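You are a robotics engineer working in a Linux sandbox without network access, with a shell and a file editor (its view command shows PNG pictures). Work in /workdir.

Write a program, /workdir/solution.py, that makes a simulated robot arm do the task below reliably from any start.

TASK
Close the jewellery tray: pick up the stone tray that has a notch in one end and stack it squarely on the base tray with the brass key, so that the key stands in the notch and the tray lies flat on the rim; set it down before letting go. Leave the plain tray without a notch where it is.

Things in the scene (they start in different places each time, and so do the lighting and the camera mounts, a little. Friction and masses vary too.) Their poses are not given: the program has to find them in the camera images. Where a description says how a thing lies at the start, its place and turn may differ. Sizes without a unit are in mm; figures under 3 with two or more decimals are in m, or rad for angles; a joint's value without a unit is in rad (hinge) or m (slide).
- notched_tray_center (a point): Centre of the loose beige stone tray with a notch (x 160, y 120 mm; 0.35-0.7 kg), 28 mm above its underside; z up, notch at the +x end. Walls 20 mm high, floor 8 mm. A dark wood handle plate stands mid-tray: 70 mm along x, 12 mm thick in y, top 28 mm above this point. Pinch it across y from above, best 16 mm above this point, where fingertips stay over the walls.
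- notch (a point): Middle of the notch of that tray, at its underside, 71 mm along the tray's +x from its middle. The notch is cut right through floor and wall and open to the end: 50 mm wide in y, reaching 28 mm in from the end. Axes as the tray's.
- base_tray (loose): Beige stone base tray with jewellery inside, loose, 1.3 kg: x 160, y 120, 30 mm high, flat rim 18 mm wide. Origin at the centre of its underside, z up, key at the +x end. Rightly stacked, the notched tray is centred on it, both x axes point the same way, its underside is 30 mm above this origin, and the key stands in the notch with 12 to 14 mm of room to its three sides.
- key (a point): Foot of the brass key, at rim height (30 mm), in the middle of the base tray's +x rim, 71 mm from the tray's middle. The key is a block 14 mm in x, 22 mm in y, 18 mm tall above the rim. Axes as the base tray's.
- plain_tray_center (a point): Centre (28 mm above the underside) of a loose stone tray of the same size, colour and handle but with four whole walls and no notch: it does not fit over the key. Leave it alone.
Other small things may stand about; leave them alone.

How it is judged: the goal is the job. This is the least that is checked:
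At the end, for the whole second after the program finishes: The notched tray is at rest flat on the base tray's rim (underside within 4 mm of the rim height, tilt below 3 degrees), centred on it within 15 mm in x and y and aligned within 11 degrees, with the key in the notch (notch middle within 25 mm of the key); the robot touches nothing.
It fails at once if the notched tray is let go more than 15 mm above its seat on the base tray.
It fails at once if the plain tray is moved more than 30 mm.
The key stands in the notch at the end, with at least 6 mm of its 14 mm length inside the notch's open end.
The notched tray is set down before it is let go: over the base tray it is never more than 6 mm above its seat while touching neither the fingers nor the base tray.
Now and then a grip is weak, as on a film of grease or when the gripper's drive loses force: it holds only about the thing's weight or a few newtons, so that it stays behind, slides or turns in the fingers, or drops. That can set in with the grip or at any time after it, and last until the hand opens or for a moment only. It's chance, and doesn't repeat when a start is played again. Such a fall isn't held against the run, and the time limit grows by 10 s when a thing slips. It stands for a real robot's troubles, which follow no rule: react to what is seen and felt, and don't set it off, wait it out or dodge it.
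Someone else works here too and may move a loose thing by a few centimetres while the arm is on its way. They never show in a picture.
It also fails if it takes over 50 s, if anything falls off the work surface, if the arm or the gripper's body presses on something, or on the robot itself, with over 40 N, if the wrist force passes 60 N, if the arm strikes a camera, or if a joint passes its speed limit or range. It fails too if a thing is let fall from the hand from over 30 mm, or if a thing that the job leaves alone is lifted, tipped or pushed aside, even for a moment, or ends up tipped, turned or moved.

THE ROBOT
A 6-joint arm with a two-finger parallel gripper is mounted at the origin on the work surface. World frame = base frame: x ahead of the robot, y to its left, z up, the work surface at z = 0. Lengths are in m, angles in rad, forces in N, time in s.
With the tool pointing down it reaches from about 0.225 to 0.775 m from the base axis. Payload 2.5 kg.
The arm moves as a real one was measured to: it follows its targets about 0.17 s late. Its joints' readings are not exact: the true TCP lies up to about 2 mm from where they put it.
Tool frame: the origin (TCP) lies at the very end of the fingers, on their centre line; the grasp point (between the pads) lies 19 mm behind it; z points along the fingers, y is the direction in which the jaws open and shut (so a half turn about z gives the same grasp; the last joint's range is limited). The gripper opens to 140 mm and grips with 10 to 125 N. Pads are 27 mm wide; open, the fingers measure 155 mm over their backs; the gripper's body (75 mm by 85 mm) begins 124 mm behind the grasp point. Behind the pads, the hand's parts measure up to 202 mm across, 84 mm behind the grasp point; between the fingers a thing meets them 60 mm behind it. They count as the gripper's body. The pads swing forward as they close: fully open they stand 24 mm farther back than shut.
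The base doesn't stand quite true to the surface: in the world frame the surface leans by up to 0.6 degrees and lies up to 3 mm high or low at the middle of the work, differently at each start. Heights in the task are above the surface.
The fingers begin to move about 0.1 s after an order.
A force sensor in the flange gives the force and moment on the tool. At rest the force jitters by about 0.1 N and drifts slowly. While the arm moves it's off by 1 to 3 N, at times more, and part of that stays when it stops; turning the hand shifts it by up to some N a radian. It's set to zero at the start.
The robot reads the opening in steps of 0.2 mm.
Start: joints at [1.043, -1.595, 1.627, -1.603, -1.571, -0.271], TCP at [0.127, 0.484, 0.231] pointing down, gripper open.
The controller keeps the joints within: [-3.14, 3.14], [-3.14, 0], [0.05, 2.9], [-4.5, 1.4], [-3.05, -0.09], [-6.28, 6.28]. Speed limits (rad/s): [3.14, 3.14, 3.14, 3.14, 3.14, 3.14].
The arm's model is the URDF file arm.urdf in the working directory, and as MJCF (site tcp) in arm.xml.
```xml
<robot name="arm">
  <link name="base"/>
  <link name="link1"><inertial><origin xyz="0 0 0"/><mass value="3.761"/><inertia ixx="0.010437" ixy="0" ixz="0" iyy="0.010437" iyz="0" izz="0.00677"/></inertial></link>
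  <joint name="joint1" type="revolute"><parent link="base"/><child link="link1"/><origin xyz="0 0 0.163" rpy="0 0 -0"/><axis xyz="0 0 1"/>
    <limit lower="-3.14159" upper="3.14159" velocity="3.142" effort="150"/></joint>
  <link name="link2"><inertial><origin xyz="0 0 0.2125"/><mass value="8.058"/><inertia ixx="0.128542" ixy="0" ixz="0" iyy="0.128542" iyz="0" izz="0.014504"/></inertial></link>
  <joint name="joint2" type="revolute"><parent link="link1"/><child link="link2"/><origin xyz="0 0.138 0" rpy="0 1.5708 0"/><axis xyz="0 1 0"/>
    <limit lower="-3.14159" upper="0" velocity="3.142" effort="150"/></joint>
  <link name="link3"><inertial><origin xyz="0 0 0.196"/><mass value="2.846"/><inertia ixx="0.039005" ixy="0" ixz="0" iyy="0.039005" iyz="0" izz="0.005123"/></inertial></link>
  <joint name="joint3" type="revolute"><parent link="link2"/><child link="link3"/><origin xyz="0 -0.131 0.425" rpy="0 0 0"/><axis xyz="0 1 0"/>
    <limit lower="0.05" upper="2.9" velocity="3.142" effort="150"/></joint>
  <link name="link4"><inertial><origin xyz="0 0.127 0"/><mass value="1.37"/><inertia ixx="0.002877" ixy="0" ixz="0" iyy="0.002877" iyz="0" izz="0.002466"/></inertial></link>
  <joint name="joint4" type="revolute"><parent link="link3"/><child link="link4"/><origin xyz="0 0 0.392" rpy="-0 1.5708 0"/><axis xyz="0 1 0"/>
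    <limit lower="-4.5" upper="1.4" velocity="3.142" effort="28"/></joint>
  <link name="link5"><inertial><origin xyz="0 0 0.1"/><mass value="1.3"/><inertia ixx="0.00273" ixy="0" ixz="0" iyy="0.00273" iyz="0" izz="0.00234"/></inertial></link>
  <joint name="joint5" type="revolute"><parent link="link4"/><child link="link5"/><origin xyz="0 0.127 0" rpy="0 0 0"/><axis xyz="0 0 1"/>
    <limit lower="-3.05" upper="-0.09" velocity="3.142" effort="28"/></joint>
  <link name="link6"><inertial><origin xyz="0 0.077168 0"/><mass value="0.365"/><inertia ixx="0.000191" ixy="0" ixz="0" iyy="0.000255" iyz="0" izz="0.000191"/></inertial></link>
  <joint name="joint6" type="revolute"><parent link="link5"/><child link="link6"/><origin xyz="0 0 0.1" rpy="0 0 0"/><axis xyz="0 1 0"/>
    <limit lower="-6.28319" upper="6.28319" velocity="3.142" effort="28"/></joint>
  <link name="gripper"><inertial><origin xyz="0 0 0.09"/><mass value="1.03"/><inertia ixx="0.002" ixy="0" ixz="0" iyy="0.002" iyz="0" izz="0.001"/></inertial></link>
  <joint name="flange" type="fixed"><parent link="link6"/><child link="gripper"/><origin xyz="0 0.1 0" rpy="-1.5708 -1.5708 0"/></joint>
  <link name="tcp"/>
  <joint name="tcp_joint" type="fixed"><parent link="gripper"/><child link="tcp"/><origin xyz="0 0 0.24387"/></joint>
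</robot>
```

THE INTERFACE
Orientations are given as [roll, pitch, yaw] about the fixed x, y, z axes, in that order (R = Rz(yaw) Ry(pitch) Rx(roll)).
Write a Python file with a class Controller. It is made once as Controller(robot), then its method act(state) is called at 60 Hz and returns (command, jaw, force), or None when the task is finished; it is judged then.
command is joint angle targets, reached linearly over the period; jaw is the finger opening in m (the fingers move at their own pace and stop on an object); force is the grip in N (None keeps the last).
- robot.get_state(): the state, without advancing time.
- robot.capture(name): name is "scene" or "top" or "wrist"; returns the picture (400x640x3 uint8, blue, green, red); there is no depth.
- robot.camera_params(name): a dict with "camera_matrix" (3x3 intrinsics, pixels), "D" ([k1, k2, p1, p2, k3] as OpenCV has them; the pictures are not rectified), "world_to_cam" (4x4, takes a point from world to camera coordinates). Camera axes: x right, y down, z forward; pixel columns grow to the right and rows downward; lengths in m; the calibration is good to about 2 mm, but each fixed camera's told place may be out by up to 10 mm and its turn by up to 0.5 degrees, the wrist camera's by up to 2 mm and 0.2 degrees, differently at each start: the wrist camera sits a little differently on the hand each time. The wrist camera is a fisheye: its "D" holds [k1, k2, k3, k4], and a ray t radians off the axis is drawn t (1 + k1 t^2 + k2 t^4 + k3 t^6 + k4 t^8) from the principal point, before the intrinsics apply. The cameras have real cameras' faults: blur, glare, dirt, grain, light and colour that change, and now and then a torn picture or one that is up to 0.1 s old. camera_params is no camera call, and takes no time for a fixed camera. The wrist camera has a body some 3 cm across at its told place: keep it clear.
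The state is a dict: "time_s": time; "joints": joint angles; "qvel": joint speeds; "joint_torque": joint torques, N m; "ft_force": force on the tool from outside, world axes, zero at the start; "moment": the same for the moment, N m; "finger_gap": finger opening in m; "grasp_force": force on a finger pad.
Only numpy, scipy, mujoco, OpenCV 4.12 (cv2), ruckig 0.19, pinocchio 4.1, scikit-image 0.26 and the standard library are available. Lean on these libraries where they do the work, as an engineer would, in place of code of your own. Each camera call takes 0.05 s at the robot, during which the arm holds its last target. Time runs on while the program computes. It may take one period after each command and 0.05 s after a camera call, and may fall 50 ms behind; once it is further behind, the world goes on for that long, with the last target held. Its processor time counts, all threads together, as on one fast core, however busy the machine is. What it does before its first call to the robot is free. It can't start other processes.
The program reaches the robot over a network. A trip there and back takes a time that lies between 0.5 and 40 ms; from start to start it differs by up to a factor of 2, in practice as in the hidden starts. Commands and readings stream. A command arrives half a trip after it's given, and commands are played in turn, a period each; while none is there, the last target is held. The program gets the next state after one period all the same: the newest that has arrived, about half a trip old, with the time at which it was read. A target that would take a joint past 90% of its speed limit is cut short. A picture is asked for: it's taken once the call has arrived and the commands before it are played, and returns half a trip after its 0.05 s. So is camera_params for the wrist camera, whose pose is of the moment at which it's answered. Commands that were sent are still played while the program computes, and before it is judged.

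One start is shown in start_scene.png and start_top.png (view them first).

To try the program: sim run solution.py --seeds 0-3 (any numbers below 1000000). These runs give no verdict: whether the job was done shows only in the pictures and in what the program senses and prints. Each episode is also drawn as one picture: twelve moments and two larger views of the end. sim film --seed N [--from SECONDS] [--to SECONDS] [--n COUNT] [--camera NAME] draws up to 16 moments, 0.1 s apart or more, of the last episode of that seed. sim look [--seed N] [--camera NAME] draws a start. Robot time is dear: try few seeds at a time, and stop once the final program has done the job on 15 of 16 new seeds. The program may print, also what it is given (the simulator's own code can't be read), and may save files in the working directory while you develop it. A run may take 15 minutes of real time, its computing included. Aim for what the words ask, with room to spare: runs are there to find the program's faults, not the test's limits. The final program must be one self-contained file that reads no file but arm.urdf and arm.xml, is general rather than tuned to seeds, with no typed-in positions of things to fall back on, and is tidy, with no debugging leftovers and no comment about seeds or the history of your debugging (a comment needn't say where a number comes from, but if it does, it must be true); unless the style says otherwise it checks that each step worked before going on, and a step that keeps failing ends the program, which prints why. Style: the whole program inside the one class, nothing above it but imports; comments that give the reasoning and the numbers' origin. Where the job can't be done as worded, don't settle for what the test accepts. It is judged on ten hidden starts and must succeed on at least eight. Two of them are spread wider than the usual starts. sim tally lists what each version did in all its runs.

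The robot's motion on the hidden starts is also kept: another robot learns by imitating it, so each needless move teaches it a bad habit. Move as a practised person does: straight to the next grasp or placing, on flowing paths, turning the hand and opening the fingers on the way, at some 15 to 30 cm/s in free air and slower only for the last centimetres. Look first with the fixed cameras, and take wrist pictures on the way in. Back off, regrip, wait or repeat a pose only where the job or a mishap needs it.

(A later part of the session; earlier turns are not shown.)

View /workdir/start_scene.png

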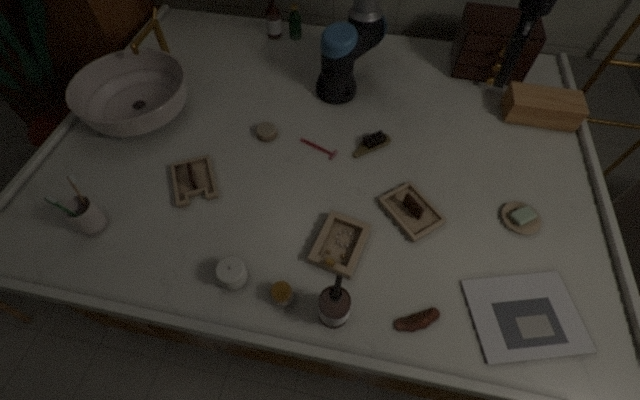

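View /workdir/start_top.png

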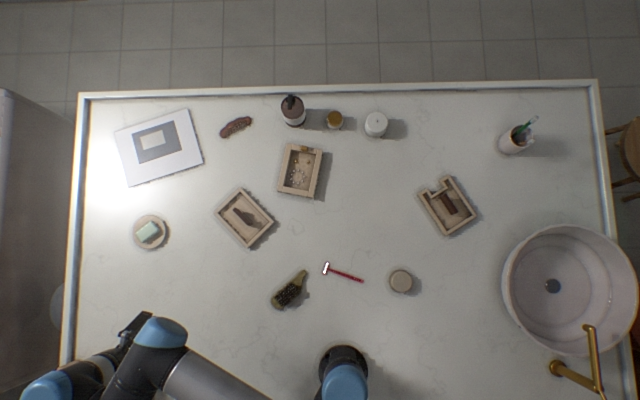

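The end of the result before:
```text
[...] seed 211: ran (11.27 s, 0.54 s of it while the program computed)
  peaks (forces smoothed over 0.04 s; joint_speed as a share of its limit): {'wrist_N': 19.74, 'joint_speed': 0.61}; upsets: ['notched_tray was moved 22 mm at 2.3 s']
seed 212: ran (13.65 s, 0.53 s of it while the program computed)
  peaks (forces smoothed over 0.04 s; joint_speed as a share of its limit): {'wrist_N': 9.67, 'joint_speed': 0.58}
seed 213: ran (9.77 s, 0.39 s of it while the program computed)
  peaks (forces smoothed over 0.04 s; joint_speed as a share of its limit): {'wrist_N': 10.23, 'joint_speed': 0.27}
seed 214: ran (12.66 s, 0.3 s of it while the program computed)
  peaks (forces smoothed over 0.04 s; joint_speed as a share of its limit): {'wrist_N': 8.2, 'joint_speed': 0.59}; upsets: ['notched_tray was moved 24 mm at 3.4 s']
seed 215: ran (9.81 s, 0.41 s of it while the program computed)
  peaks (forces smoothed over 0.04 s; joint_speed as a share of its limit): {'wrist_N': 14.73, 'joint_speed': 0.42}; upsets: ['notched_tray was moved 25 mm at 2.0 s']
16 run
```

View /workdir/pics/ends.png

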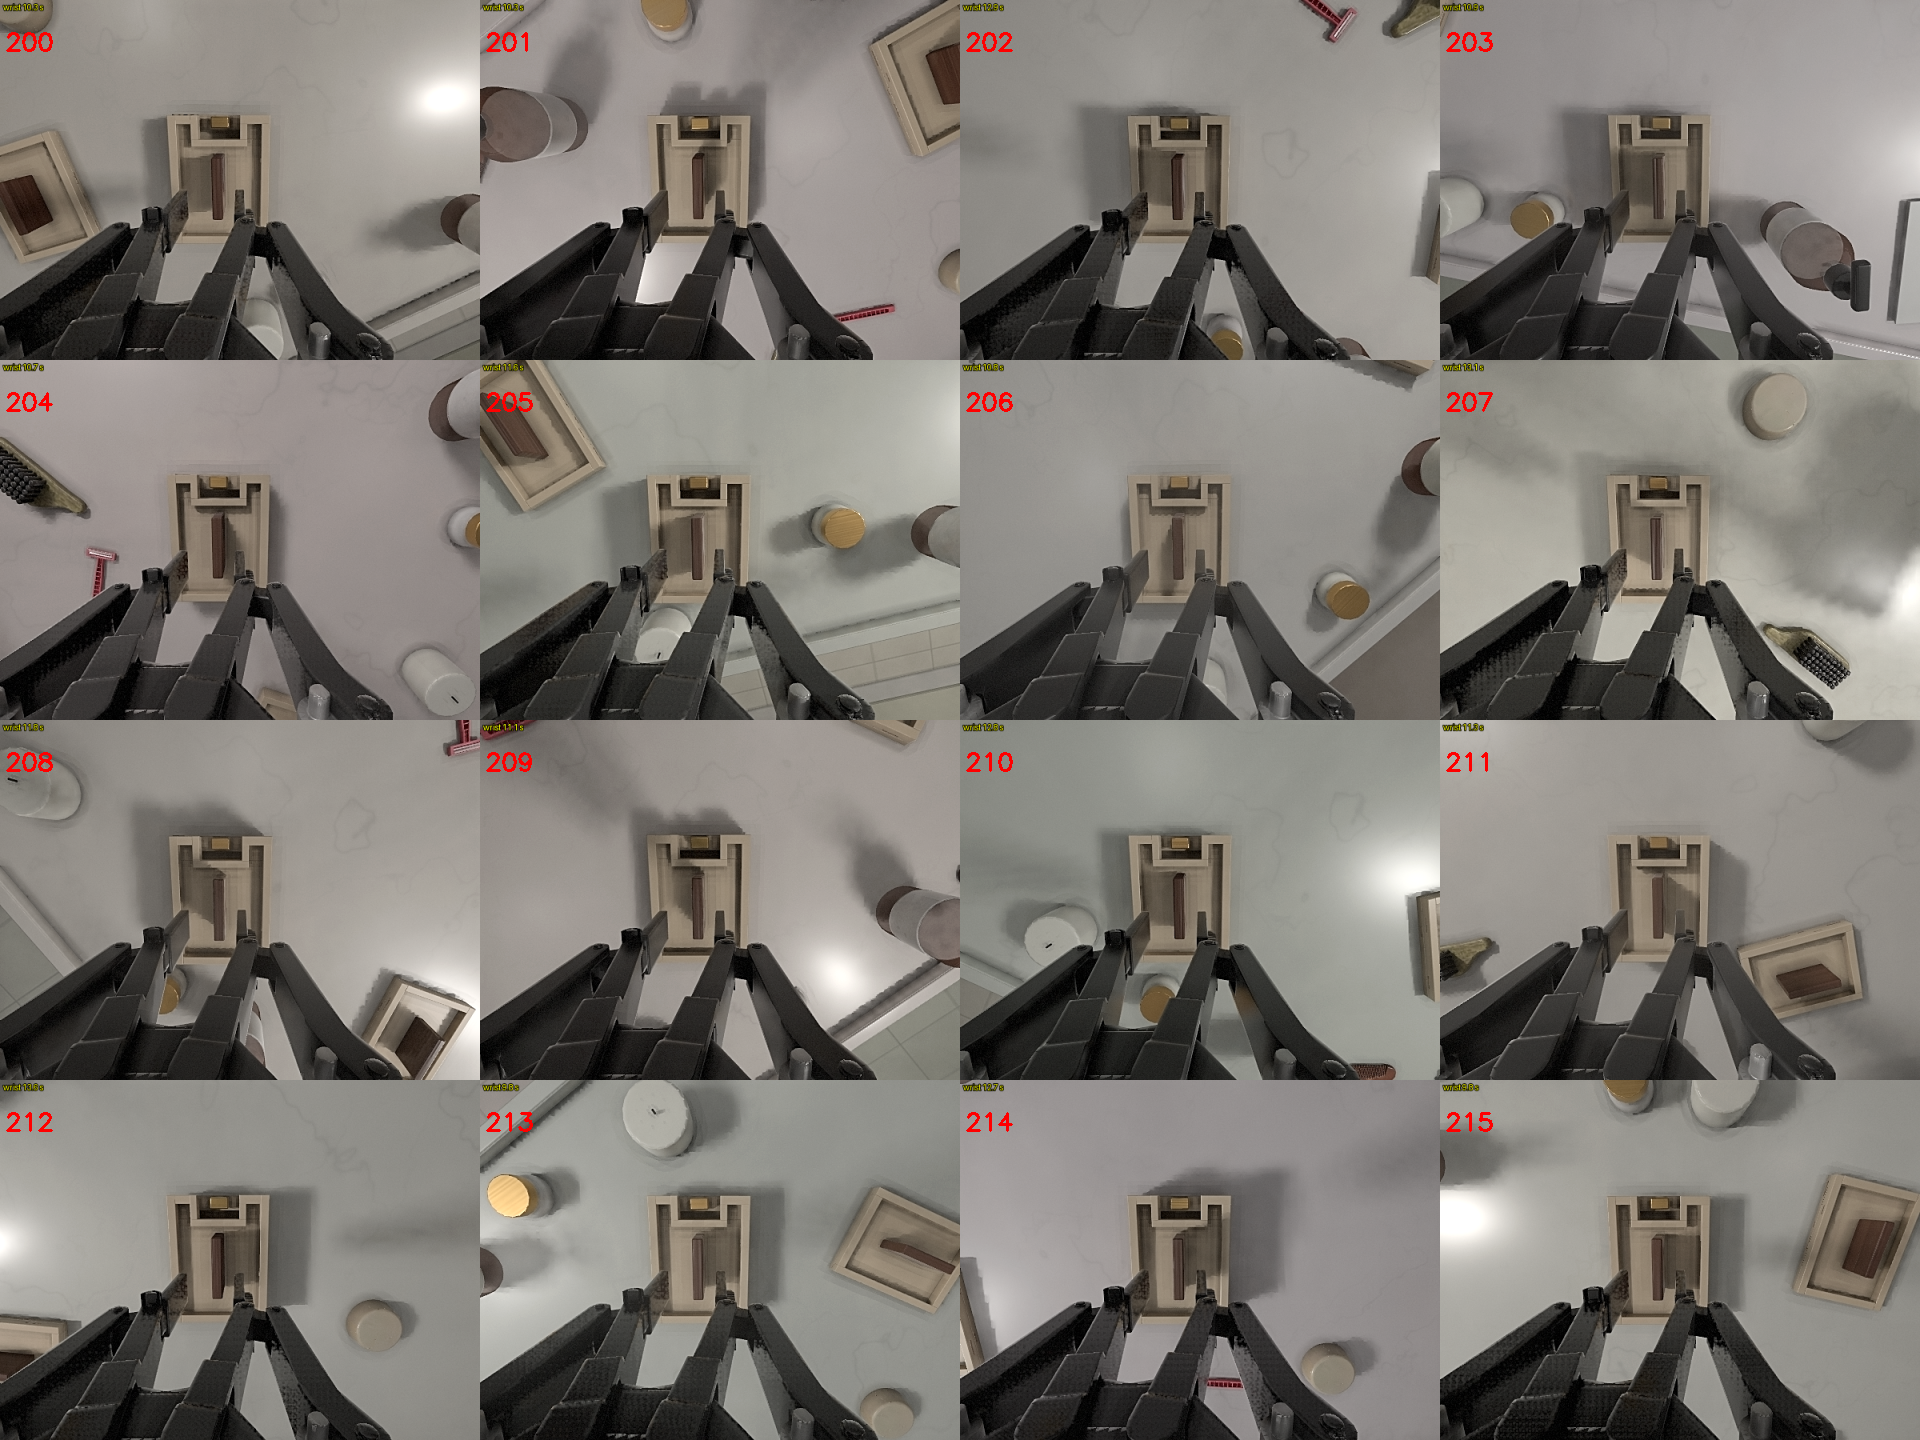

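```bash
cd /workdir; sim tally solution.py; cat > dev/diff.py <<'E'
import cv2,glob,numpy as np
ims=[]
for f in sorted(glob.glob('/workdir/pics/film_*_2[01][0-9].png')):
    im=cv2.imread(f); a,b=[cv2.cvtColor(x,cv2.COLOR_BGR2GRAY).astype(np.float32) for x in (im[:225,:300],im[450:675,900:1200])]
    a*=150/np.median(a); b*=150/np.median(b)
    ims.append(cv2.resize(np.clip(np.dstack([a,a,b]),0,255).astype(np.uint8),None,fx=1.6,fy=1.6,interpolation=cv2.INTER_CUBIC))
cv2.imwrite('/workdir/pics/h.png',np.vstack([np.hstack(ims[i:i+4]) for i in range(0,16,4)]))
E
python3 dev/diff.py
```

View /workdir/pics/h.png

```text
version 1, dev/probe.py: 12 runs, on seeds 0-11; peak wrist force 0 N, highest fall 0 mm, largest shift of a thing to be left alone 0 mm
version 2, dev/hover.py: 1 runs, on seeds 1; peak wrist force 2 N, highest fall 0 mm, largest shift of a thing to be left alone 0 mm
version 3, dev/logged.py: 1 runs, on seeds 1; peak wrist force 6 N, highest fall 0 mm, largest shift of a thing to be left alone 0 mm
version 4, dev/logged.py: 6 runs, on seeds 2-7; peak wrist force 12 N, highest fall 1 mm, largest shift of a thing to be left alone 0 mm
version 5, dev/logged.py: 4 runs, on seeds 8-11; peak wrist force 19 N, highest fall 0 mm, largest shift of a thing to be left alone 0 mm
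version 6, dev/fault.py: 4 runs, on seeds 8-11; peak wrist force 11 N, highest fall 41 mm, largest shift of a thing to be left alone 0 mm
version 7, dev/fault.py: 4 runs, on seeds 8-11; peak wrist force 20 N, highest fall 44 mm, largest shift of a thing to be left alone 0 mm
version 8, dev/fault.py: 3 runs, on seeds 8-9,11; peak wrist force 24 N, highest fall 85 mm, largest shift of a thing to be left alone 0 mm
version 9, dev/fault.py: 2 runs, on seeds 8-9; peak wrist force 19 N, highest fall 2 mm, largest shift of a thing to be left alone 0 mm
version 10, dev/logged.py: 4 runs, on seeds 100-103; peak wrist force 21 N, highest fall 0 mm, largest shift of a thing to be left alone 0 mm
version 11, solution.py as it stands: 16 runs, on seeds 200-215; peak wrist force 22 N, highest fall 0 mm, largest shift of a thing to be left alone 0 mm
```

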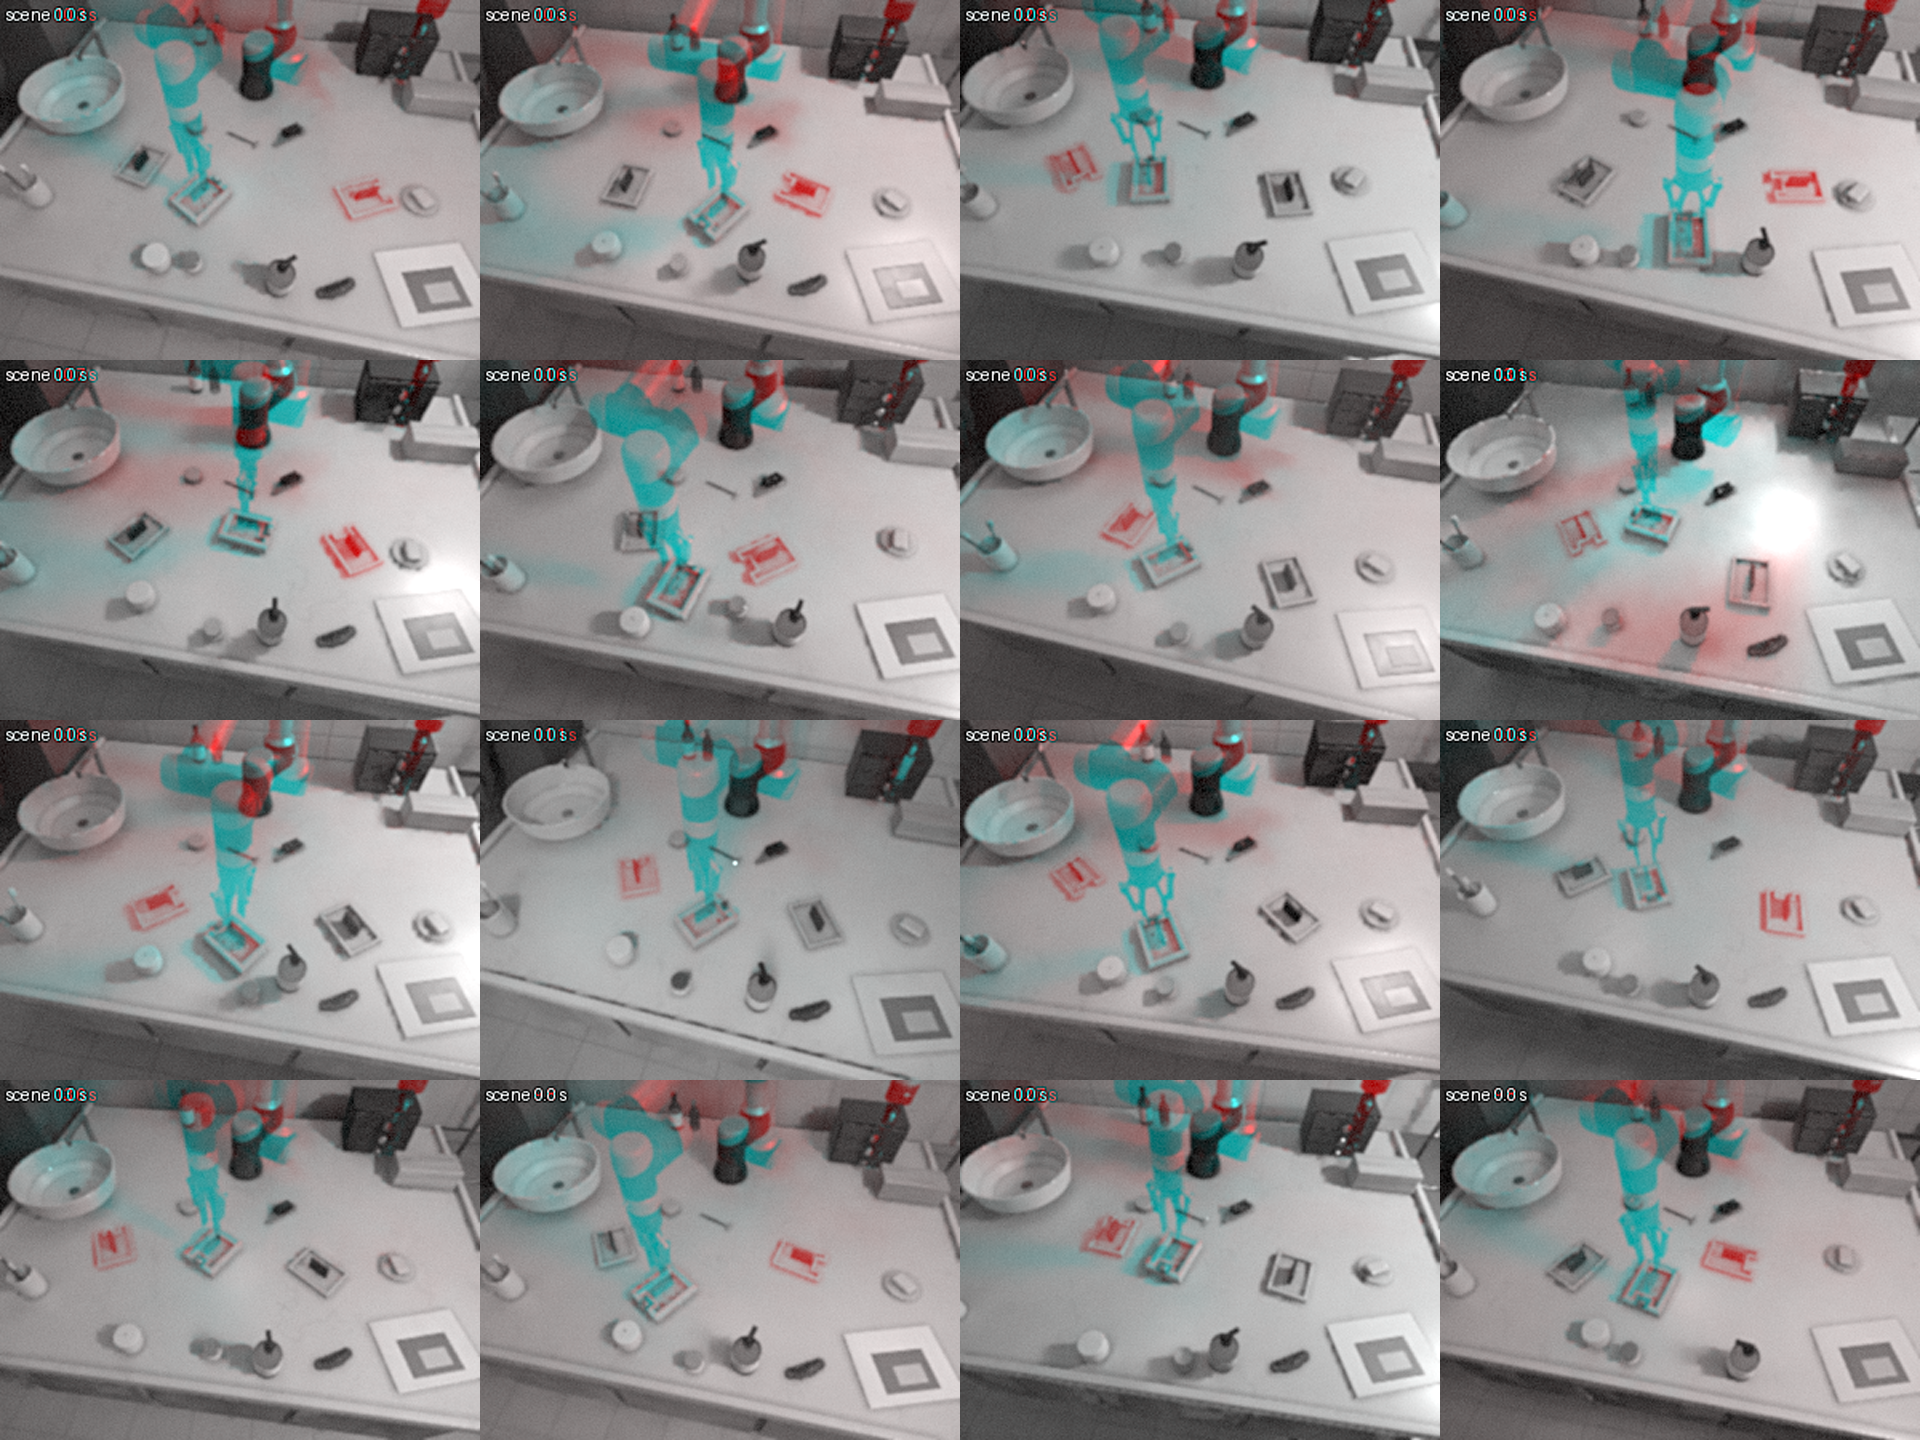

